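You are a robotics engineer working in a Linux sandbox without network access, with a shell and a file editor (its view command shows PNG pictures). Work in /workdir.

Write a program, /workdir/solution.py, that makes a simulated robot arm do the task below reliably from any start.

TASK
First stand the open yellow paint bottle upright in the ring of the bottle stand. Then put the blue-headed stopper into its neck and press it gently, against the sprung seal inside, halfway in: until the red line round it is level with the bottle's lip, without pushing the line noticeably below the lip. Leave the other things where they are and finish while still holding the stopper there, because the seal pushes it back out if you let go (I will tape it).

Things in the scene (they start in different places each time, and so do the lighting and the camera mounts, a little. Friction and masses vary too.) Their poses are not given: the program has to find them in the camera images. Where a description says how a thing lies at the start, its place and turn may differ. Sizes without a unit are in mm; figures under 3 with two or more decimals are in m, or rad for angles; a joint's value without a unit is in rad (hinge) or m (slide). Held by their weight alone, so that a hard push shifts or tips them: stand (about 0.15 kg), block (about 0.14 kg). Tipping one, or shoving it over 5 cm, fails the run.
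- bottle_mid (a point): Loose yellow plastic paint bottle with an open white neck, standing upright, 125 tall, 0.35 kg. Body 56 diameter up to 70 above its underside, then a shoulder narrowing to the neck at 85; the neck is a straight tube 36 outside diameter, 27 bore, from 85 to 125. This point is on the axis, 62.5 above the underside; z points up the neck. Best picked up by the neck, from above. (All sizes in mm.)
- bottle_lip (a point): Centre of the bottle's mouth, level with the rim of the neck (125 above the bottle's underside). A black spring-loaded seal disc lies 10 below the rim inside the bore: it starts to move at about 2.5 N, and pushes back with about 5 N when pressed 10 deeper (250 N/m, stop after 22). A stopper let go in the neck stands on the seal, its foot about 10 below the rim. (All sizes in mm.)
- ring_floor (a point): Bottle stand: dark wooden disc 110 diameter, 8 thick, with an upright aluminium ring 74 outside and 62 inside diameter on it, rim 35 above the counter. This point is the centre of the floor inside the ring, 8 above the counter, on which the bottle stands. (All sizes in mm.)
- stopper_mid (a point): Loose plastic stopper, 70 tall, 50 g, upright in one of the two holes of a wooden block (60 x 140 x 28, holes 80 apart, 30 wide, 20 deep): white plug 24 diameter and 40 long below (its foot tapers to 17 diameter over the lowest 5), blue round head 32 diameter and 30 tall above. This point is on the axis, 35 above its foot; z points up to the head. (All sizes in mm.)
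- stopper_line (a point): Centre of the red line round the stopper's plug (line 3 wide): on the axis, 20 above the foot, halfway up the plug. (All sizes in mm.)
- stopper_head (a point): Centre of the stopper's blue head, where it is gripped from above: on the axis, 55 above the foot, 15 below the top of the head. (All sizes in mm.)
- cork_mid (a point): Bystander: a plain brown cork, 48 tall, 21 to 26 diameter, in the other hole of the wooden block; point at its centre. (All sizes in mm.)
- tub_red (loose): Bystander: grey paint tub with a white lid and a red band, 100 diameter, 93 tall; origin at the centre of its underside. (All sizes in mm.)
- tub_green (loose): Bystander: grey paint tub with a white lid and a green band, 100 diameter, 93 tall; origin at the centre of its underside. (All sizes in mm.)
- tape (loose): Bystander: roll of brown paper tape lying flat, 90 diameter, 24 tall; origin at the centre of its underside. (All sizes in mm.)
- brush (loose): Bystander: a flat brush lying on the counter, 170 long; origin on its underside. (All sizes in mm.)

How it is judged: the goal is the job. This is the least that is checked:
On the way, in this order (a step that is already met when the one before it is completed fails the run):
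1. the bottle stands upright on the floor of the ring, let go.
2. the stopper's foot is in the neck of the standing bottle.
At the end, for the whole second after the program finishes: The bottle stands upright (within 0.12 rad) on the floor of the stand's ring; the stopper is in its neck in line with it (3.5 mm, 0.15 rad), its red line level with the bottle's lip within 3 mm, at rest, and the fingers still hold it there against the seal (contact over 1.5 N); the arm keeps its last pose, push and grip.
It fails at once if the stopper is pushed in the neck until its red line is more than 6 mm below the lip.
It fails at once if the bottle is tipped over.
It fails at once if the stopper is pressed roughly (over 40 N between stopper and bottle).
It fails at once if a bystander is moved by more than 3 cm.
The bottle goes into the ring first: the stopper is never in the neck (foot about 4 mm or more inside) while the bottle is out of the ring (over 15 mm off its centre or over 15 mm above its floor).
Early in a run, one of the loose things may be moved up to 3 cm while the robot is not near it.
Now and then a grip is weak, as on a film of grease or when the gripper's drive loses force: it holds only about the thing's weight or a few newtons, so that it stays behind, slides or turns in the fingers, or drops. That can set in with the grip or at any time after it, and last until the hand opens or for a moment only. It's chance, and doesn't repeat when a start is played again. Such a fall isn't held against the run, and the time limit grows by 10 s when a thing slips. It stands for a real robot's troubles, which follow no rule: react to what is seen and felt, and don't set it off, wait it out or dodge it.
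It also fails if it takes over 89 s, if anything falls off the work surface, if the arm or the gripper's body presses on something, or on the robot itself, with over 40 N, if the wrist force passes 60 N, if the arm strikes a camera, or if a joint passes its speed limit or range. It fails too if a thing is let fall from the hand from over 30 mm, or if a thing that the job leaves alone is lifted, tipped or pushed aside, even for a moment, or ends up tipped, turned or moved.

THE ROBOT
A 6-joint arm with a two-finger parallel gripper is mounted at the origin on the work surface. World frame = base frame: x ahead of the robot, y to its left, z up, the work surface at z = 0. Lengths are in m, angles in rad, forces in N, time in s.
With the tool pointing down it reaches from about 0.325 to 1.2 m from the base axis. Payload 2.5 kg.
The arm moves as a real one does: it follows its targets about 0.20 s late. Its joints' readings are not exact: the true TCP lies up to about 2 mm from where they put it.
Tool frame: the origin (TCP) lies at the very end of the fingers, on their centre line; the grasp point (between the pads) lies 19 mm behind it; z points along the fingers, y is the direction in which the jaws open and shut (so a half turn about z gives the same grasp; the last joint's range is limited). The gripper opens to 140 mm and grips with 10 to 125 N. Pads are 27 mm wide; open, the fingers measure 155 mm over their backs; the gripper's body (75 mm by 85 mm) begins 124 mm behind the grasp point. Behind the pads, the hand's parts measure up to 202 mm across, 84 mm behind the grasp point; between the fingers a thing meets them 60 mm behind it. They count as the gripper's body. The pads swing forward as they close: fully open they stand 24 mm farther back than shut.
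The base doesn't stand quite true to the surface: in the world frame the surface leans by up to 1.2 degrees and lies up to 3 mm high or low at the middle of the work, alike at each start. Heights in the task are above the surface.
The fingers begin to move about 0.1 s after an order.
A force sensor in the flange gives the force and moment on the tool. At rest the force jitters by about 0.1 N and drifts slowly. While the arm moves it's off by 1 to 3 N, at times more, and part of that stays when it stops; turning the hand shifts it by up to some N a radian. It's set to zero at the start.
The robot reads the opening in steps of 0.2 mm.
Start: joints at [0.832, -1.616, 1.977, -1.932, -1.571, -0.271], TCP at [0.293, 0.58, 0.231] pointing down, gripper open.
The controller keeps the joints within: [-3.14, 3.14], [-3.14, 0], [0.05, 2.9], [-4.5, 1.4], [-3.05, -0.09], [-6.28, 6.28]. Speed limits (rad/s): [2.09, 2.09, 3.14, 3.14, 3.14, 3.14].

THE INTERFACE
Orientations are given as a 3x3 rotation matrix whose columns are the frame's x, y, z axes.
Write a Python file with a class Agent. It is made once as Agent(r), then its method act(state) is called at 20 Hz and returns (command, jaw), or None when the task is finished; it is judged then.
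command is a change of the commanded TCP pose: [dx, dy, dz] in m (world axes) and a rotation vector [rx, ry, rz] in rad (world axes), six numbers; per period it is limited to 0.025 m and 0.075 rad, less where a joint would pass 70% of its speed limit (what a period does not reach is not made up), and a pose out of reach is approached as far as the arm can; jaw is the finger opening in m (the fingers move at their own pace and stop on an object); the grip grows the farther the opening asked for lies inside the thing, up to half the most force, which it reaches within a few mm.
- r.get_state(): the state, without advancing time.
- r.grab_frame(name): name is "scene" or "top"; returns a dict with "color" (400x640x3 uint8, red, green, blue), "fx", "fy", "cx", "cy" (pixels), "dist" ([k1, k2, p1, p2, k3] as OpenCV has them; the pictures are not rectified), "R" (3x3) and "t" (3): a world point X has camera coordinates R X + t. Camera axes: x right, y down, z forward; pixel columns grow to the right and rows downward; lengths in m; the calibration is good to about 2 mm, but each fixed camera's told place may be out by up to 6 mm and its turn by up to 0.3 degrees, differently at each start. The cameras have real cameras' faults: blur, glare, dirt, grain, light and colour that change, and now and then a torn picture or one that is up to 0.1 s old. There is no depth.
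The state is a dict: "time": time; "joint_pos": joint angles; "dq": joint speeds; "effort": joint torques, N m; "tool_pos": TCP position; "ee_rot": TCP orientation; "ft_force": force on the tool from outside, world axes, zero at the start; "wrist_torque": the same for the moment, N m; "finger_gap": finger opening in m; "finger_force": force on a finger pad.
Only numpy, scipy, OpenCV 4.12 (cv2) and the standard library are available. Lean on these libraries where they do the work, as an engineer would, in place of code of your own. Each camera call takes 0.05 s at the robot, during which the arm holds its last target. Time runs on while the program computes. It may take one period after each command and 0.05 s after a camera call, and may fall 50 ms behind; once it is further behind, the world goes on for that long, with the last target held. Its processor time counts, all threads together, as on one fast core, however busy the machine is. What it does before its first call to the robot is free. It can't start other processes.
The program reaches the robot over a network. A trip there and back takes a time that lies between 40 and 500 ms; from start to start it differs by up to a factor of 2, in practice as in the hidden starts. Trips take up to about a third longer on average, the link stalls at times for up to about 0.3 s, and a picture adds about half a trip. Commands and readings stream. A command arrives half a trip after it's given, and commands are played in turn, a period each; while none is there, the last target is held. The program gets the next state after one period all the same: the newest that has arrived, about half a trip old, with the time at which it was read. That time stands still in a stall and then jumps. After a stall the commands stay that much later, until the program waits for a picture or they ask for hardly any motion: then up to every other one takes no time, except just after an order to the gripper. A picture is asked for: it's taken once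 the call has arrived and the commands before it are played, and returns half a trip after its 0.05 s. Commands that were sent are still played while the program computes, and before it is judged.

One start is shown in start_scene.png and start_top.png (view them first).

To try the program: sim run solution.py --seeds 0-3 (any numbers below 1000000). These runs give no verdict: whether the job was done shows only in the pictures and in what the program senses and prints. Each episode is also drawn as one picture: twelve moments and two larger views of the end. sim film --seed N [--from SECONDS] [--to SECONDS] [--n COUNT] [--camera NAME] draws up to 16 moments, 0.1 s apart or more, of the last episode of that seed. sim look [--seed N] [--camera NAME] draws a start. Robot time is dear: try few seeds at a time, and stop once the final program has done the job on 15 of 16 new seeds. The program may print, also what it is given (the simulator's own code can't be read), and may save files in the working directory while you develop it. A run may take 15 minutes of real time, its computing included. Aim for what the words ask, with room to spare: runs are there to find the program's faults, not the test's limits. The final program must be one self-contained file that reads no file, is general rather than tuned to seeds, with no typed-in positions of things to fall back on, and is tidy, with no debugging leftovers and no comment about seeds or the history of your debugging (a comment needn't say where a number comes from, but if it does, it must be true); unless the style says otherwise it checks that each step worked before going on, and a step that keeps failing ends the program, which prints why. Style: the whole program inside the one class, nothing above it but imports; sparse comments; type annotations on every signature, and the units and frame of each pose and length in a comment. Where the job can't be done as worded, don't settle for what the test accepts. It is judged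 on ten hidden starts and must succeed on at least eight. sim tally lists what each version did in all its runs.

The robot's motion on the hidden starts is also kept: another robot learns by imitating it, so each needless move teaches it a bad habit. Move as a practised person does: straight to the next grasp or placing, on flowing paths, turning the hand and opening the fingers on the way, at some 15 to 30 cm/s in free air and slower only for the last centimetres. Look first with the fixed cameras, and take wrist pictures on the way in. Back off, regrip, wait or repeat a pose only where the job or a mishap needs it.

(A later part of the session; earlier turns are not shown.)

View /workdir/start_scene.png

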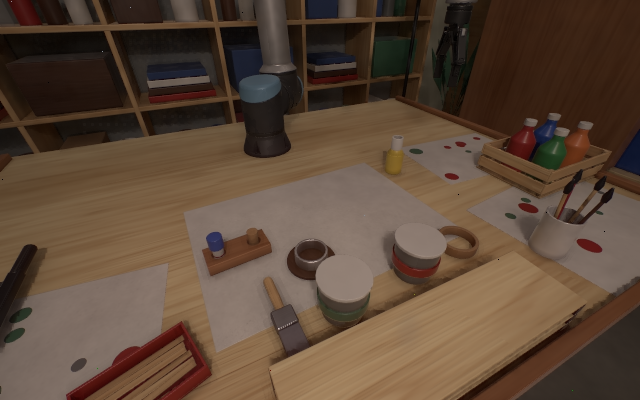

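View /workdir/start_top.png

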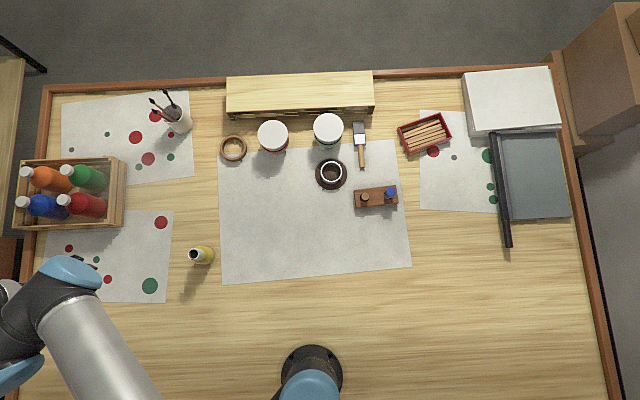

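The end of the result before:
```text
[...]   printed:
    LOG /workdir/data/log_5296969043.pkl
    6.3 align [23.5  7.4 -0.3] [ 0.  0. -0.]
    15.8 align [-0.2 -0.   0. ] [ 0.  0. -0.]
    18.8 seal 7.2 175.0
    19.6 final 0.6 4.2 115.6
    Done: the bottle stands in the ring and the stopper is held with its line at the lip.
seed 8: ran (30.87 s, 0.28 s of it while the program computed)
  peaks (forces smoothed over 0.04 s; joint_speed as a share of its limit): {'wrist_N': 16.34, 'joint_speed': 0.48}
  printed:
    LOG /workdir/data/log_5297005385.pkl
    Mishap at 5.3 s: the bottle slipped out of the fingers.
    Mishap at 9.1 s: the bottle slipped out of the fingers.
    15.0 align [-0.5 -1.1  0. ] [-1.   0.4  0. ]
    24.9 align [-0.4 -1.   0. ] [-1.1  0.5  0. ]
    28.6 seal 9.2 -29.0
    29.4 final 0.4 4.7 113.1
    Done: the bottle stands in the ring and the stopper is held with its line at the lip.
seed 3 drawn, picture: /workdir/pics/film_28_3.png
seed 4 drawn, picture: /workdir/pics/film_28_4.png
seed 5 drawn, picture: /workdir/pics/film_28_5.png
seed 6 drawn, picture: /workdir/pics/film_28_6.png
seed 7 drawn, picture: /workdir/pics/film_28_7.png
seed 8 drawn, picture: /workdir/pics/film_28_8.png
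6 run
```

```bash
cd /workdir; python3 dev/show.py data/log_5270903203.pkl st 17.5 26.5 2; python3 dev/show.py data/log_5270903203.pkl n | grep -v '^[0-9.]* \['| tail -42; python3 dev/show.py data/log_5270903203.pkl im; cp pics/im.png pics/im3.png
```

```bash
cd /workdir; python3 dev/show.py data/log_5297005385.pkl st 3 13.5 2; python3 dev/show.py data/log_5297005385.pkl n | head -40;python3 dev/show.py data/log_5297005385.pkl im
```

View /workdir/pics/im3.png

View /workdir/pics/film_28_8.png

```text
17.57 [485.4 -54.8 168.3] err [-0.02  0.01  1.9 ] F [-2.13  0.16 -0.83] M [-15.  13.   7.] jaw 22.5 31.4 11.3
17.68 [485.4 -54.8 167.7] err [-0.01 -0.    1.9 ] F [-1.66 -0.62 -0.35] M [-88. -18.  17.] jaw 22.5 31.4 11.3
17.77 [485.4 -54.8 167.1] err [-0.  -0.   1.9] F [-1.46  0.02 -0.85] M [-63. -19.  10.] jaw 22.5 31.4 11.3
17.88 [485.4 -54.8 166.6] err [-0.01 -0.    1.9 ] F [-1.67  0.11 -0.86] M [-56. -21.   6.] jaw 22.5 31.4 11.3
17.98 [485.4 -54.8 165.7] err [-0.01 -0.    2.17] F [-1.46  0.06 -0.59] M [-67. -18.   8.] jaw 22.5 31.4 11.3
18.07 [485.4 -54.8 164.6] err [-0.   -0.01  2.69] F [-1.75 -0.31 -0.76] M [-62. -14.  13.] jaw 22.5 31.4 11.3
18.18 [485.4 -54.8 163.5] err [ 0.01 -0.01  3.17] F [-1.08 -0.88 -0.59] M [-74. -12.  16.] jaw 22.5 31.4 11.3
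18.28 [485.4 -54.8 162.4] err [ 0.01 -0.01  3.37] F [-1.08 -0.86 -0.41] M [-68. -16.  12.] jaw 22.5 31.4 11.3
18.38 [485.3 -54.8 161.3] err [ 0.01 -0.01  3.57] F [-1.12 -0.7  -0.4 ] M [-66. -24.  11.] jaw 22.5 31.4 11.3
18.48 [485.3 -54.8 160.2] err [ 0.1  -0.06  3.72] F [-1.31 -0.82  0.56] M [-23. -11.  12.] jaw 22.5 31.4 11.6
18.57 [485.3 -54.8 159.1] err [ 0.12 -0.06  3.76] F [-1.31 -0.61  0.59] M [ 1. -4.  9.] jaw 22.5 31.4 11.3
18.68 [485.3 -54.8 158. ] err [ 0.12 -0.06  3.77] F [-1.63 -0.05  0.42] M [12. -4. 12.] jaw 22.5 31.4 11.3
18.77 [485.3 -54.8 156.9] err [ 0.12 -0.05  3.77] F [-1.69 -0.23  0.45] M [22. -3. 16.] jaw 22.5 31.4 11.3
18.88 [485.3 -54.8 155.8] err [ 0.12 -0.05  3.77] F [-1.71  0.32  0.63] M [37. -8. 11.] jaw 22.5 31.4 11.3
18.98 [485.3 -54.8 154.7] err [ 0.12 -0.05  3.77] F [-1.75 -0.11  0.79] M [ 40. -10.   9.] jaw 22.5 31.4 11.3
19.07 [485.3 -54.8 153.6] err [ 0.12 -0.05  3.77] F [-1.5  -0.19  0.59] M [ 55. -17.   9.] jaw 22.5 31.4 11.3
19.18 [485.3 -54.8 152.5] err [ 0.14 -0.06  3.8 ] F [-2.01 -0.49  1.58] M [85. 47. 12.] jaw 22.5 29.6 62.6
19.28 [485.2 -54.7 151.4] err [ 0.17 -0.07  3.72] F [-2.4  -0.5   2.39] M [120.  99.  12.] jaw 22.5 29.6 62.6
19.38 [485.2 -54.7 150.4] err [ 0.18 -0.07  3.8 ] F [-2.45 -0.4   2.66] M [148. 121.  21.] jaw 22.5 29.6 62.6
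19.48 [485.2 -54.7 149.3] err [ 0.19 -0.08  3.8 ] F [-2.04 -0.3   2.53] M [159. 125.  15.] jaw 22.5 29.6 62.7
19.57 [485.2 -54.7 148.8] err [ 0.2  -0.08  3.23] F [-2.   -0.24  2.77] M [169. 141.  14.] jaw 22.5 29.6 62.7
19.68 [485.2 -54.7 148.8] err [ 0.21 -0.07  2.17] F [-1.94  0.14  3.33] M [204. 172.  14.] jaw 22.5 29.6 62.7
19.77 [485.2 -54.7 148.8] err [ 0.19 -0.06  1.18] F [-1.91 -0.43  3.49] M [213. 164.  15.] jaw 22.5 29.6 62.7
19.88 [485.2 -54.7 148.8] err [ 0.2  -0.07  0.63] F [-1.66  0.56  3.64] M [231. 170.  12.] jaw 22.5 29.6 62.8
19.98 [485.2 -54.7 148.8] err [ 0.2  -0.07  0.4 ] F [-2.05  0.76  3.99] M [244. 186.   9.] jaw 22.5 29.6 62.8
20.25 [485.2 -54.7 148.8] err [ 0.2  -0.07  0.26] F [-2.18  0.65  3.75] M [249. 210.   8.] jaw 22.5 29.6 62.8
20.35 [485.2 -54.7 150.3] err [ 0.19 -0.06 -1.24] F [-2.53  0.77  3.76] M [251. 210.   8.] jaw 22.5 29.6 62.8
20.45 [485.3 -54.8 153.3] err [ 0.16 -0.04 -4.25] F [-2.44  0.38  3.78] M [249. 207.   8.] jaw 22.5 29.6 62.8
20.55 [485.3 -54.8 156.3] err [ 0.09 -0.01 -7.06] F [-2.    0.39  3.71] M [215. 144.   1.] jaw 22.5 29.6 62.8
20.65 [485.3 -54.8 157.1] err [ 0.07 -0.   -6.53] F [-2.21  0.31  2.73] M [227. 183.  10.] jaw 22.5 29.6 62.8
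20.76 [485.3 -54.8 157.1] err [ 0.09 -0.02 -4.04] F [-2.93 -0.42  1.83] M [185. 194.  14.] jaw 22.5 29.6 62.8
20.85 [485.3 -54.8 157.1] err [ 0.12 -0.04 -1.98] F [-2.47 -0.2   1.48] M [163. 233.  16.] jaw 22.5 29.6 62.8
20.95 [485.3 -54.8 157.1] err [ 0.12 -0.04 -0.74] F [-1.82  0.17  1.22] M [156. 200.  10.] jaw 60.0 29.6 62.8
21.05 [485.3 -54.8 157.1] err [ 0.13 -0.05 -0.21] F [-1.91  0.    0.61] M [116. 137.   7.] jaw 60.0 29.6 62.8
21.15 [485.3 -54.8 157.1] err [ 0.03 -0.01 -0.09] F [-1.77 -0.32 -1.03] M [-28.  13.  15.] jaw 60.0 41.5 0.0
21.25 [485.3 -54.8 157.1] err [ 0.01 -0.   -0.04] F [-1.77 -0.52 -0.97] M [-23.  13.   9.] jaw 60.0 59.7 0.0
21.35 [485.3 -54.8 157.1] err [ 0.    0.   -0.02] F [-1.92 -0.39 -1.01] M [-25.   4.   5.] jaw 60.0 60.1 0.0
21.45 [485.3 -54.8 157.1] err [ 0.   -0.   -0.01] F [-1.8  -0.43 -0.83] M [-23.  13.  16.] jaw 60.0 60.1 0.0
21.55 [485.3 -54.8 157.1] err [ 0. -0. -0.] F [-1.83 -0.37 -0.93] M [-28.  14.   5.] jaw 60.0 60.1 0.0
21.65 [485.4 -54.6 158.6] err [-0.05 -0.19 -1.49] F [-1.85 -0.55 -1.08] M [-21.   6.  16.] jaw 60.0 60.1 0.0
21.93 [485.5 -54.  163.4] err [-0.21 -0.8  -6.33] F [-1.78 -0.49 -0.51] M [-24.  17.   9.] jaw 60.0 60.1 0.0
22.03 [485.6 -53.8 164.5] err [-0.32 -0.81 -7.12] F [-1.75 -0.22 -1.54] M [-29.  11.  19.] jaw 60.0 60.1 0.0
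22.13 [485.6 -53.8 164.5] err [-0.24 -0.58 -5.05] F [-1.88 -1.06 -1.23] M [-33.  12.   9.] jaw 60.0 60.1 0.0
22.23 [485.6 -53.8 164.5] err [-0.05 -0.32 -2.42] F [-1.96 -0.61 -0.42] M [-26.   9.  12.] jaw 60.0 60.1 0.0
22.33 [485.5 -53.9 164.9] err [ 0.09 -0.06 -1.35] F [-2.19  0.31 -0.36] M [-22.  10.   7.] jaw 50.0 60.1 0.0
22.61 [485.5 -53.9 164.9] err [ 0.07  0.08 -0.45] F [-1.97 -0.44 -0.68] M [-23.  15.  14.] jaw 37.5 60.1 0.0
22.71 [485.5 -53.9 164.9] err [ 0.05  0.06 -0.35] F [-2.03 -0.18 -0.45] M [-26.   2.  15.] jaw 32.5 57.6 0.0
22.81 [485.5 -53.9 164.9] err [ 0.02  0.01 -0.17] F [-1.86 -0.14 -0.8 ] M [-18.  15.  14.] jaw 27.5 38.8 0.0
22.92 [485.5 -53.9 164.9] err [ 0.01 -0.   -0.06] F [-2.   -0.44 -0.44] M [-102.   45.   12.] jaw 22.5 33.0 0.1
23.01 [485.5 -53.9 166.4] err [ 0.06 -0.06 -1.43] F [-1.91 -0.78  1.12] M [-159.  194.   12.] jaw 22.5 29.8 46.2
23.11 [485.5 -54.  170.1] err [ 0.03 -0.05 -5.12] F [-2.17 -0.56  1.08] M [-129.  206.   12.] jaw 22.5 29.1 61.5
23.21 [485.5 -54.  170.9] err [-0.03 -0.07 -5.62] F [-1.34 -0.81 -1.23] M [-364.   35.   17.] jaw 22.5 30.3 32.9
23.31 [485.5 -54.  170.9] err [-0.13  0.02 -4.08] F [-0.96 -0.82 -1.27] M [-216.   66.    2.] jaw 22.5 31.7 3.5
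23.41 [485.5 -54.  170.9] err [-0.02 -0.03 -1.95] F [-1.75 -1.29 -1.46] M [-198.   54.   12.] jaw 22.5 31.7 3.1
23.87 [486.2 -55.4 170.9] err [-0.64  1.39 -0.11] F [-1.88 -0.53 -1.36] M [-179.   67.    8.] jaw 22.5 31.7 3.0
23.97 [486.2 -55.4 170.4] err [-0.64  1.37  0.46] F [-1.55  0.41 -1.27] M [-71.  35.  15.] jaw 22.5 31.7 3.0
24.07 [486.2 -55.4 169.3] err [-0.48  1.1   1.49] F [-1.56 -0.84 -1.01] M [-430.  182.   13.] jaw 22.5 31.7 3.6
24.17 [486.1 -55.5 168.2] err [-0.21  0.52  2.53] F [-2.54 -1.92 -0.78] M [-539.  229.   16.] jaw 22.5 31.7 3.6
24.27 [486.1 -55.5 167.1] err [-0.03  0.13  3.2 ] F [-2.74 -0.67 -0.49] M [-516.  238.   16.] jaw 22.5 31.9 3.2
24.37 [486.1 -55.5 166. ] err [ 0.01 -0.01  3.5 ] F [-2.58 -0.78 -0.15] M [-509.  236.    7.] jaw 22.5 31.9 3.1
24.47 [486.  -55.5 164.9] err [ 0.03 -0.07  3.63] F [-2.55 -1.22 -0.01] M [-511.  231.   20.] jaw 22.5 31.9 3.0
24.57 [486.  -55.5 163.8] err [ 0.03 -0.09  3.67] F [-2.47 -0.91 -0.01] M [-511.  227.   14.] jaw 22.5 31.9 3.0
24.67 [486.  -55.5 162.7] err [ 0.04 -0.1   3.69] F [-1.92 -1.3  -0.11] M [-512.  229.   15.] jaw 22.5 31.9 2.9
24.77 [486.  -55.5 161.6] err [ 0.03 -0.1   3.7 ] F [-2.22 -1.51 -0.34] M [-510.  220.   20.] jaw 22.5 31.9 2.9
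24.87 [486.  -55.5 160.7] err [ 0.03 -0.1   3.47] F [-2.29 -1.02 -0.33] M [-498.  218.   18.] jaw 22.5 31.9 2.9
24.97 [486.  -55.5 160.7] err [ 0.02 -0.09  2.37] F [-2.3  -0.71 -0.19] M [-491.  217.   20.] jaw 22.5 31.9 2.9
25.07 [486.  -55.5 160.7] err [ 0.01 -0.08  1.3 ] F [-2.12 -0.48  0.05] M [-472.  215.   11.] jaw 22.5 31.9 2.9
25.17 [486.  -55.5 160.7] err [-0.01 -0.07  0.56] F [-2.32 -0.58 -0.11] M [-481.  214.   13.] jaw 22.5 31.9 3.1
25.27 [486.  -55.5 160.7] err [-0.01 -0.07  0.23] F [-2.23 -0.63 -0.16] M [-478.  220.   11.] jaw 22.5 31.9 3.1
25.73 [486.  -55.5 160.7] err [-0.   -0.07  0.03] F [-2.48 -0.71 -0.16] M [-474.  211.    7.] jaw 22.5 31.9 3.1
25.82 [486.  -55.5 161.4] err [-0.01 -0.07 -0.69] F [-2.4  -0.78 -0.22] M [-479.  221.   17.] jaw 22.5 31.9 3.1
25.92 [486.  -55.5 161.4] err [-0.01 -0.07 -0.72] F [-2.36 -0.57  0.01] M [-473.  211.   13.] jaw 60.0 31.9 3.1
26.02 [486.  -55.5 161.4] err [-0.03 -0.05 -0.62] F [-2.46 -0.55 -0.89] M [-444.  203.   12.] jaw 60.0 31.9 3.1
26.12 [486.  -55.5 161.4] err [-0.04 -0.03 -0.33] F [-2.12  0.28 -0.5 ] M [-153.   74.   22.] jaw 60.0 34.1 0.0
26.22 [486.  -55.5 161.4] err [ 0.   -0.   -0.13] F [-1.95  0.27 -0.59] M [-157.   85.   13.] jaw 60.0 58.0 0.0
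26.32 [486.  -55.5 161.4] err [ 0.   -0.   -0.05] F [-1.83  0.11 -0.52] M [-157.   71.   13.] jaw 60.0 60.1 0.0
26.42 [486.  -55.5 161.4] err [ 0.   -0.   -0.02] F [-1.95  0.24 -0.84] M [-160.   78.   12.] jaw 60.0 60.1 0.0
19.57 seal 0.0138 0.7558182259423725
20.15 match scene stopper [ 0.1  -2.95 -4.01] q 0.90 62
20.15 fuse [-0.1   2.89] 2.7
20.35 final 0.007713037406195719 4.635195787648819 0.1156806990674204
21.84 match scene stopper [ 0.1 -0.2  0. ] q 1.00 56
21.84 fuse [0.] 0.0
21.84 fuse [-0.1  0.2] 0.0
22.51 match scene stopper [0.05 0.   0.  ] q 1.00 56
22.51 fuse [-0.05  0.  ] 0.2
22.51 match scene fingers [0.2  0.45] q 0.88 64
22.51 fuse [-0.2  -0.22] 1.0
23.01 fuse [0.] 0.0
23.64 match scene bottle [-0.45  0.2   0.  ] q 0.78 87
23.64 fuse [ 0.45 -0.2 ] 2.1
23.64 match scene stopper [0.35 2.5  4.87] q 0.80 74
23.64 fuse [-0.36 -2.41] 9.9
23.82 match scene stopper [0.5  2.5  3.72] q 0.77 74
23.82 fuse [-0.51 -2.48] 0.3
23.82 align [ 1.81  1.36 -0.  ] [ 3.42 -1.47 -0.04]
24.92 seal 0.0094 -2.145271690612753
25.44 match scene stopper [-0.7  -3.95 -2.86] q 0.86 66
25.44 fuse [0.67 3.93] 3.9
25.62 match scene stopper [-0.7  -4.   -2.86] q 0.83 66
25.62 fuse [0.67 3.99] 0.5
25.82 final 0.010861917824753552 3.2710235668544696 0.12325904631634921
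26.85 match scene stopper [0.55 0.05 0.  ] q 1.00 56
26.85 fuse [0.] 0.0
26.85 fuse [-0.55 -0.05] 0.0
27.43 match scene stopper [0. 0. 0.] q 1.00 56
27.43 fuse [0. 0.] 0.0
27.43 match scene fingers [0.   0.35] q 0.92 64
27.43 fuse [ 0.   -0.18] 0.6
27.93 fuse [0.97] 0.5
28.62 match scene bottle [-0.2   0.45  0.  ] q 0.79 86
28.62 fuse [ 0.2  -0.45] 2.2
28.62 match scene stopper [-0.05  0.45  2.01] q 0.81 74
28.62 fuse [ 0.05 -0.38] 1.6
28.62 align [-0.09  1.68  0.02] [ 1.84 -0.8  -0.02]
30.42 seal 0.008400000000000001 0.8214298291270846
31.06 match scene stopper [-0.45  0.1   4.01] q 0.84 67
31.06 fuse [ 0.48 -0.17] 2.0
31.26 final -0.00012788432659721337 4.893948586322161 0.11299922472047022
```

```text
3.07 [547.1 344.5  93.2] err [-0.08  0.07  9.61] F [ 4.45 -0.82 -0.27] M [-31. -24.  96.] jaw 116.0 115.9 0.0
3.17 [547.1 344.5  93.2] err [-0.13 -0.02  3.77] F [ 5.45  1.   -0.22] M [-26. -23.  97.] jaw 116.0 115.9 0.0
3.27 [547.1 344.5  93.2] err [-0.1  -0.03  1.45] F [ 5.91  0.27 -0.11] M [-26. -25. 101.] jaw 116.0 115.9 0.0
3.82 [551.5 345.3  94. ] err [-4.36 -0.77 -0.79] F [5.74 0.14 0.08] M [-16. -20.  91.] jaw 96.0 115.9 0.0
3.92 [558.2 346.5  95.3] err [-11.1   -1.96  -2.01] F [ 5.69  0.44 -0.05] M [-15. -30.  99.] jaw 76.0 115.9 0.0
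4.02 [561.1 347.   95.8] err [-13.5   -2.38  -2.46] F [ 5.31  0.18 -0.17] M [-27.  36.  98.] jaw 56.0 110.1 0.0
4.12 [561.2 347.   95.8] err [-10.81  -1.9   -1.98] F [ 4.79 -0.23 -1.07] M [-12.  18.  86.] jaw 45.5 90.2 0.0
4.22 [561.2 347.   95.8] err [-6.4  -1.12 -1.14] F [ 4.78  0.84 -0.75] M [ -9. -53.  83.] jaw 40.5 72.1 0.0
4.33 [561.2 347.   95.8] err [-2.68 -0.48 -0.46] F [ 6.13  0.27 -0.15] M [ -6. -71.  88.] jaw 35.5 50.4 0.0
4.42 [561.2 347.   95.8] err [-1.06 -0.2  -0.19] F [ 5.38  0.26 -0.11] M [-11. -43.  97.] jaw 30.5 43.3 0.0
4.52 [561.2 347.   95.8] err [-0.44 -0.08 -0.08] F [6.32 0.97 0.69] M [ 308. -329.   85.] jaw 28.0 38.5 0.5
4.62 [561.2 347.   97.3] err [ 0.02  0.09 -1.31] F [3.6  0.23 5.32] M [-252.  817.   51.] jaw 28.0 34.8 42.6
4.72 [561.3 346.9 104.8] err [ 0.06  0.16 -8.67] F [3.55 0.25 5.92] M [-132.  790.   69.] jaw 28.0 34.0 61.2
4.82 [561.4 346.9 118.3] err [ -0.12   0.23 -22.25] F [5.25 1.32 0.77] M [255. -85.  89.] jaw 28.0 33.3 39.2
4.92 [561.6 346.2 137.8] err [ -0.56   0.7  -40.75] F [ 5.78  1.06 -2.29] M [ 183. -280.   87.] jaw 28.0 33.8 20.7
5.02 [559.3 334.  159.1] err [  1.66  12.89 -57.16] F [ 5.61  0.03 -2.66] M [ 177. -252.   89.] jaw 28.0 33.8 18.1
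5.12 [554.3 308.7 165.6] err [  6.84  38.11 -53.71] F [ 5.07  0.85 -2.92] M [ 54. -86.  83.] jaw 28.0 33.8 14.4
5.22 [548.9 282.2 165.5] err [ 12.35  63.06 -36.73] F [ 7.04  2.37 -2.01] M [ 323. -190.   81.] jaw 28.0 33.2 16.6
5.32 [548.9 282.2 165.5] err [ 11.5   55.32 -20.45] F [4.87 2.12 0.99] M [234. -75.  97.] jaw 116.0 28.0 0.0
5.42 [548.9 282.2 165.5] err [ 8.11 36.25 -7.81] F [6.09 0.64 0.98] M [ 92. -44. 110.] jaw 116.0 28.0 0.0
5.52 [548.9 282.2 165.5] err [ 4.47 18.46 -3.09] F [ 5.79 -1.85 -0.63] M [-259.   26.  108.] jaw 116.0 32.0 0.0
5.62 [548.9 282.2 165.5] err [ 1.96  7.58 -1.08] F [ 5.41 -0.79 -0.19] M [-163.   21.  101.] jaw 116.0 56.7 0.0
5.72 [548.9 282.2 165.5] err [ 0.79  2.95 -0.38] F [ 5.61  0.16 -0.76] M [-69.  -3. 105.] jaw 116.0 81.6 0.0
6.05 [549.8 286.6 165.5] err [-0.86 -4.3  -0.03] F [ 5.8  -0.02 -0.04] M [-12. -17.  98.] jaw 116.0 115.9 0.0
6.16 [551.9 296.9 165.5] err [ -2.95 -14.66  -0.06] F [6.05 0.18 0.06] M [-25. -23. 100.] jaw 116.0 115.9 0.0
6.25 [555.2 313.1 165.6] err [ -6.15 -30.32  -0.11] F [ 5.81 -0.39  0.01] M [-83. -10. 107.] jaw 116.0 115.9 0.0
6.35 [559.4 334.2 160.4] err [ -9.68 -48.27   5.1 ] F [ 6.3   0.72 -0.26] M [-125.    0.  104.] jaw 116.0 115.9 0.0
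6.45 [561.4 345.3 142.8] err [-10.06 -51.68  22.77] F [ 6.33 -0.44 -0.2 ] M [-130.   11.  117.] jaw 116.0 115.9 0.0
6.56 [561.4 346.6 125.5] err [ -7.01 -38.8   39.71] F [ 5.95 -0.28 -0.15] M [-119.    4.  106.] jaw 116.0 115.9 0.0
6.65 [561.2 346.6 112. ] err [ -3.49 -23.86  49.03] F [5.35 0.8  2.06] M [ 83. -41.  81.] jaw 116.0 115.9 0.0
6.75 [561.1 346.7 102.6] err [ -0.95 -11.2   47.01] F [6.31 1.83 0.88] M [141. -61.  93.] jaw 116.0 115.9 0.0
6.85 [561.1 346.7  97.2] err [-0.04 -4.66 37.64] F [4.58 0.5  0.13] M [ 72. -38. 100.] jaw 116.0 115.9 0.0
6.96 [561.1 346.7  95.7] err [ 0.11 -1.74 24.24] F [5.25 0.54 0.39] M [ 10. -38.  88.] jaw 116.0 115.9 0.0
7.05 [561.1 346.7  95.7] err [ 0.07 -0.76 14.47] F [ 5.97  1.53 -0.95] M [  1. -27.  90.] jaw 116.0 115.9 0.0
7.16 [561.1 346.7  95.7] err [-0.06 -0.31  6.43] F [ 5.61  0.07 -0.22] M [-20. -25.  91.] jaw 116.0 115.9 0.0
7.25 [561.1 346.7  95.7] err [-0.1  -0.16  2.79] F [ 5.5  -0.29 -0.95] M [-13. -21.  94.] jaw 116.0 115.9 0.0
7.35 [560.3 347.2  96.2] err [ 0.65 -0.58  0.55] F [ 5.24 -0.12 -0.32] M [-23. -20.  91.] jaw 106.0 115.9 0.0
7.68 [560.2 347.3  96.3] err [ 0.8  -0.57 -0.55] F [ 5.36 -0.07  0.53] M [-28. -29.  99.] jaw 86.0 115.9 0.0
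7.78 [560.2 347.3  96.3] err [ 0.78 -0.55 -0.55] F [5.57 0.04 0.63] M [-41. -45.  88.] jaw 66.0 115.9 0.0
7.88 [560.2 347.3  96.3] err [ 0.46 -0.32 -0.32] F [ 5.61 -0.12  0.3 ] M [-23. -29.  93.] jaw 46.0 102.1 0.0
7.98 [560.2 347.3  96.3] err [ 0.2  -0.14 -0.15] F [5.71 0.03 0.52] M [-24. -24.  97.] jaw 41.0 82.1 0.0
8.08 [560.2 347.3  96.3] err [ 0.08 -0.06 -0.06] F [ 5.62 -0.62  0.62] M [-29. -28.  90.] jaw 36.0 62.1 0.0
8.18 [560.2 347.3  96.3] err [ 0.03 -0.02 -0.03] F [ 5.22 -0.5   0.65] M [-30. -18. 100.] jaw 31.0 44.3 0.0
8.29 [560.2 347.3  96.3] err [ 0.01 -0.01 -0.01] F [ 5.44 -0.6   0.63] M [-32. -26.  99.] jaw 26.0 38.8 0.0
8.38 [560.2 347.3  96.3] err [0.07 0.02 0.04] F [ 5.47 -0.61  2.49] M [-48.  46.  99.] jaw 26.0 34.3 12.5
8.49 [560.3 347.3 100.8] err [ 0.23  0.12 -4.18] F [ 5.25 -0.07  3.64] M [-65. 153.  88.] jaw 26.0 32.5 61.7
8.58 [560.4 347.2 111.3] err [  0.11   0.19 -14.69] F [ 5.02 -0.31  4.07] M [ 10.  18. 121.] jaw 26.0 32.5 61.4
8.69 [560.6 347.1 127.8] err [ -0.4   0.2 -31. ] F [ 6.22  0.33 -0.97] M [ 224. -345.   88.] jaw 26.0 34.3 9.5
8.78 [560.1 343.1 149.7] err [  0.11   4.2  -50.15] F [ 5.75  1.6  -1.47] M [ 250. -374.   76.] jaw 26.0 34.3 7.8
8.89 [556.1 322.1 164.6] err [  4.2   25.06 -56.97] F [ 6.95  1.39 -2.57] M [ 175. -250.   80.] jaw 26.0 34.3 6.5
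8.98 [550.8 295.7 166.1] err [  9.62  51.17 -46.57] F [ 7.48  1.29 -2.06] M [ 204. -203.   87.] jaw 26.0 34.3 4.9
9.08 [548.1 282.5 166. ] err [ 12.11  60.63 -29.04] F [5.48 2.06 1.14] M [246. -82.  87.] jaw 116.0 26.9 0.0
9.19 [548.1 282.5 166. ] err [  9.93  46.17 -12.43] F [ 4.95  2.3  -0.02] M [160. -65.  92.] jaw 116.0 25.9 0.0
9.28 [548.1 282.5 166. ] err [ 6.34 27.46 -5.14] F [5.38 1.37 1.52] M [-192.   -7.  104.] jaw 116.0 25.9 0.0
9.38 [548.1 282.5 166. ] err [ 3.02 11.97 -1.79] F [ 6.34 -0.34  1.06] M [-229.   28.  107.] jaw 116.0 42.2 0.0
9.48 [548.1 282.5 166. ] err [ 1.24  4.75 -0.64] F [ 4.73  1.03 -0.54] M [-113.    4.  104.] jaw 116.0 67.1 0.0
9.55 [548.4 284.  166. ] err [ 0.35  1.05 -0.32] F [ 4.88  1.38 -0.69] M [-60.   2. 102.] jaw 116.0 83.7 0.0
9.91 [550.1 291.3 166. ] err [-1.97 -8.7  -0.05] F [ 5.8   0.8  -0.05] M [-21. -23. 108.] jaw 116.0 115.9 0.0
10.02 [553.1 304.4 166.1] err [ -4.99 -21.74  -0.1 ] F [ 5.78  0.82 -0.09] M [-42.  -6. 105.] jaw 116.0 115.9 0.0
10.11 [557.4 323.4 165.2] err [ -8.96 -39.44   0.83] F [ 4.89  0.44 -0.12] M [-112.   -7.   95.] jaw 116.0 115.9 0.0
10.21 [561.3 341.2 152.2] err [-11.69 -52.39  13.86] F [ 5.28 -0.68 -0.54] M [-140.    5.   94.] jaw 116.0 115.9 0.0
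10.31 [562.  345.4 133.6] err [-10.1  -46.93  32.47] F [ 6.11 -0.04 -0.11] M [-146.   17.  110.] jaw 116.0 115.9 0.0
10.41 [561.8 345.6 118.3] err [ -6.26 -32.34  46.5 ] F [5.75 1.48 1.06] M [-35. -22. 101.] jaw 116.0 115.9 0.0
10.51 [561.7 345.7 107. ] err [ -2.45 -17.09  50.17] F [5.52 1.26 0.81] M [125. -63.  92.] jaw 116.0 115.9 0.0
10.61 [561.6 345.7  99.8] err [-0.54 -7.48 43.81] F [6.35 2.33 1.3 ] M [100. -55.  98.] jaw 116.0 115.9 0.0
10.71 [561.6 345.8  96.5] err [ 0.04 -3.05 32.31] F [5.71 0.33 0.16] M [ 41. -35.  96.] jaw 116.0 115.9 0.0
10.81 [561.6 345.8  96.3] err [ 0.1  -1.23 19.83] F [ 4.97  0.19 -0.53] M [  5. -33.  88.] jaw 116.0 115.9 0.0
10.92 [561.6 345.8  96.3] err [-0.02 -0.49  9.62] F [ 4.77  0.21 -0.56] M [-17. -19.  91.] jaw 116.0 115.9 0.0
11.01 [561.6 345.8  96.3] err [-0.1  -0.24  4.4 ] F [ 5.5   1.29 -0.33] M [-25. -26.  88.] jaw 116.0 115.9 0.0
11.11 [561.6 345.8  96.3] err [-0.1  -0.11  1.71] F [ 5.41  0.55 -0.6 ] M [-11. -31.  94.] jaw 116.0 115.9 0.0
11.44 [560.2 346.8  96.6] err [ 1.34 -1.05 -0.22] F [ 5.33  0.76 -0.5 ] M [-19. -21.  88.] jaw 96.0 115.9 0.0
11.54 [560.2 346.8  96.6] err [ 1.34 -1.04 -0.27] F [ 5.48  0.68 -0.56] M [-11. -25.  91.] jaw 76.0 115.9 0.0
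11.65 [560.2 346.8  96.6] err [ 1.04 -0.8  -0.21] F [ 5.77  0.58 -1.01] M [-19. -39.  97.] jaw 56.0 108.4 0.0
11.74 [560.2 346.8  96.6] err [ 0.53 -0.42 -0.12] F [ 5.61  0.44 -0.34] M [-10. -20.  91.] jaw 43.5 92.3 0.0
11.84 [560.2 346.8  96.6] err [ 0.22 -0.17 -0.05] F [ 5.49  0.29 -0.16] M [-17. -31.  92.] jaw 38.5 72.1 0.0
11.94 [560.2 346.8  96.6] err [ 0.08 -0.07 -0.02] F [ 5.53  0.18 -0.38] M [-19. -21.  94.] jaw 33.5 52.2 0.0
12.04 [560.2 346.8  96.6] err [ 0.03 -0.03 -0.01] F [ 5.49  0.09 -0.39] M [-16. -20.  94.] jaw 28.5 41.5 0.0
12.14 [560.2 346.8  96.6] err [ 0.01 -0.01 -0.01] F [ 5.25 -0.05 -0.2 ] M [-11. -29.  97.] jaw 26.0 36.5 0.0
12.24 [560.2 346.8  98.1] err [ 0.18  0.06 -1.28] F [6.31 0.71 1.99] M [ 225. -317.   89.] jaw 26.0 33.0 48.0
12.35 [560.3 346.7 105.6] err [ 0.18  0.15 -8.69] F [5.43 0.37 3.64] M [-19. 107.  91.] jaw 26.0 32.5 61.7
12.45 [560.5 346.6 119.1] err [ -0.01   0.23 -22.15] F [6.42 0.33 0.77] M [ 123. -256.   90.] jaw 26.0 32.5 61.4
12.53 [560.6 346.  138.5] err [ -0.69   0.65 -41.07] F [ 5.62  0.09 -5.28] M [-44.  -8. 106.] jaw 26.0 32.5 61.3
12.64 [558.4 333.8 159.8] err [  1.36  12.78 -57.43] F [ 5.06  0.32 -5.09] M [-27. -37.  97.] jaw 26.0 32.5 61.3
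12.74 [553.4 308.5 166.3] err [  6.52  38.04 -53.98] F [ 5.95  0.16 -6.12] M [  2. -32. 103.] jaw 26.0 32.5 61.3
12.84 [548.  282.  166.3] err [ 12.    63.31 -38.51] F [ 6.04  1.05 -4.48] M [281. -78.  79.] jaw 26.0 32.5 61.3
12.94 [542.7 255.5 166.1] err [ 16.48  81.75 -20.64] F [ 7.05  2.85 -4.  ] M [ 389. -126.   96.] jaw 26.0 32.5 61.3
13.04 [537.4 229.1 166. ] err [18.85 90.91 -8.48] F [ 6.22  0.83 -4.24] M [198. -92.  99.] jaw 26.0 32.5 61.3
13.15 [532.  202.6 165.9] err [19.3  92.52 -2.71] F [ 6.97  1.29 -3.06] M [ 60. -52.  92.] jaw 26.0 32.5 61.3
13.24 [526.7 176.1 165.7] err [20.01 95.9  -0.82] F [ 6.27  0.33 -4.76] M [ 15. -37.  92.] jaw 26.0 32.5 61.3
13.34 [521.4 149.7 165.6] err [20.12 96.39 -0.01] F [ 6.25  2.07 -4.49] M [-12. -37. 106.] jaw 26.0 32.5 61.3
13.44 [516.  123.2 165.5] err [20.17 96.58  0.29] F [ 5.73  1.11 -2.84] M [-25. -29. 118.] jaw 26.0 32.5 61.3
3.55 match scene bottle [5.7  2.05 0.  ] q 0.94 125
3.55 fuse [-5.7  -2.05] 22.0
3.55 match scene fingers [1.15 1.5 ] q 0.86 56
3.55 fuse [-1.15 -0.75] 1.8
3.76 match scene bottle [5.75 2.1  0.  ] q 0.94 126
3.76 fuse [-5.75 -2.1 ] 0.9
4.62 fuse [0.] 0.0
6.00 match scene bottle [ 0.3  -3.45  0.  ] q 0.17 100
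6.00 match scene bottle [-0.1  0.   0. ] q 0.92 127
6.00 fuse [-0.01] 0.0
6.00 fuse [ 0.1 -0. ] 0.0
7.58 match scene bottle [-0.1  -0.25  0.  ] q 0.92 127
7.58 fuse [0.1  0.25] 1.0
7.58 match scene fingers [-0.05  0.5 ] q 0.88 57
7.58 fuse [ 0.05 -0.25] 0.8
8.43 fuse [0.] 0.0
9.81 match scene bottle [-0.8  -3.05  0.  ] q 0.17 101
9.81 match scene bottle [-0.05  0.3   0.  ] q 0.91 127
9.81 fuse [-0.01] 0.0
9.81 fuse [ 0.05 -0.3 ] 0.1
11.39 match scene bottle [-0.15 -0.5   0.  ] q 0.93 127
11.39 fuse [0.15 0.5 ] 1.8
11.39 match scene fingers [0.   0.35] q 0.86 57
11.39 fuse [ 0.   -0.18] 0.6
12.24 fuse [0.] 0.0
15.00 match scene stand [0.15 0.25 0.  ] q 0.97 160
15.00 fuse [-0.15 -0.25] 1.1
15.00 match scene bottle [-0.3  -0.1  -1.15] q 0.89 122
15.00 fuse [0.31 0.12] 0.5
15.00 align [-0.45 -1.11  0.  ] [-1.02  0.44  0.01]
18.30 fuse [-0.08] 0.1
18.81 match scene bottle [0.3 0.5 0. ] q 0.90 100
18.81 fuse [-0.3 -0.5] 1.6
18.81 match scene stopper [ 0.  -0.1  0. ] q 0.98 60
18.81 fuse [0.  0.1] 0.4
21.48 match scene stopper [-0.1  -0.05  0.  ] q 0.98 60
21.48 fuse [0.1  0.05] 0.5
21.48 match scene fingers [-1.15 -0.8 ] q 0.87 71
21.48 fuse [1.15 0.4 ] 1.9
22.23 fuse [0.] 0.0
```

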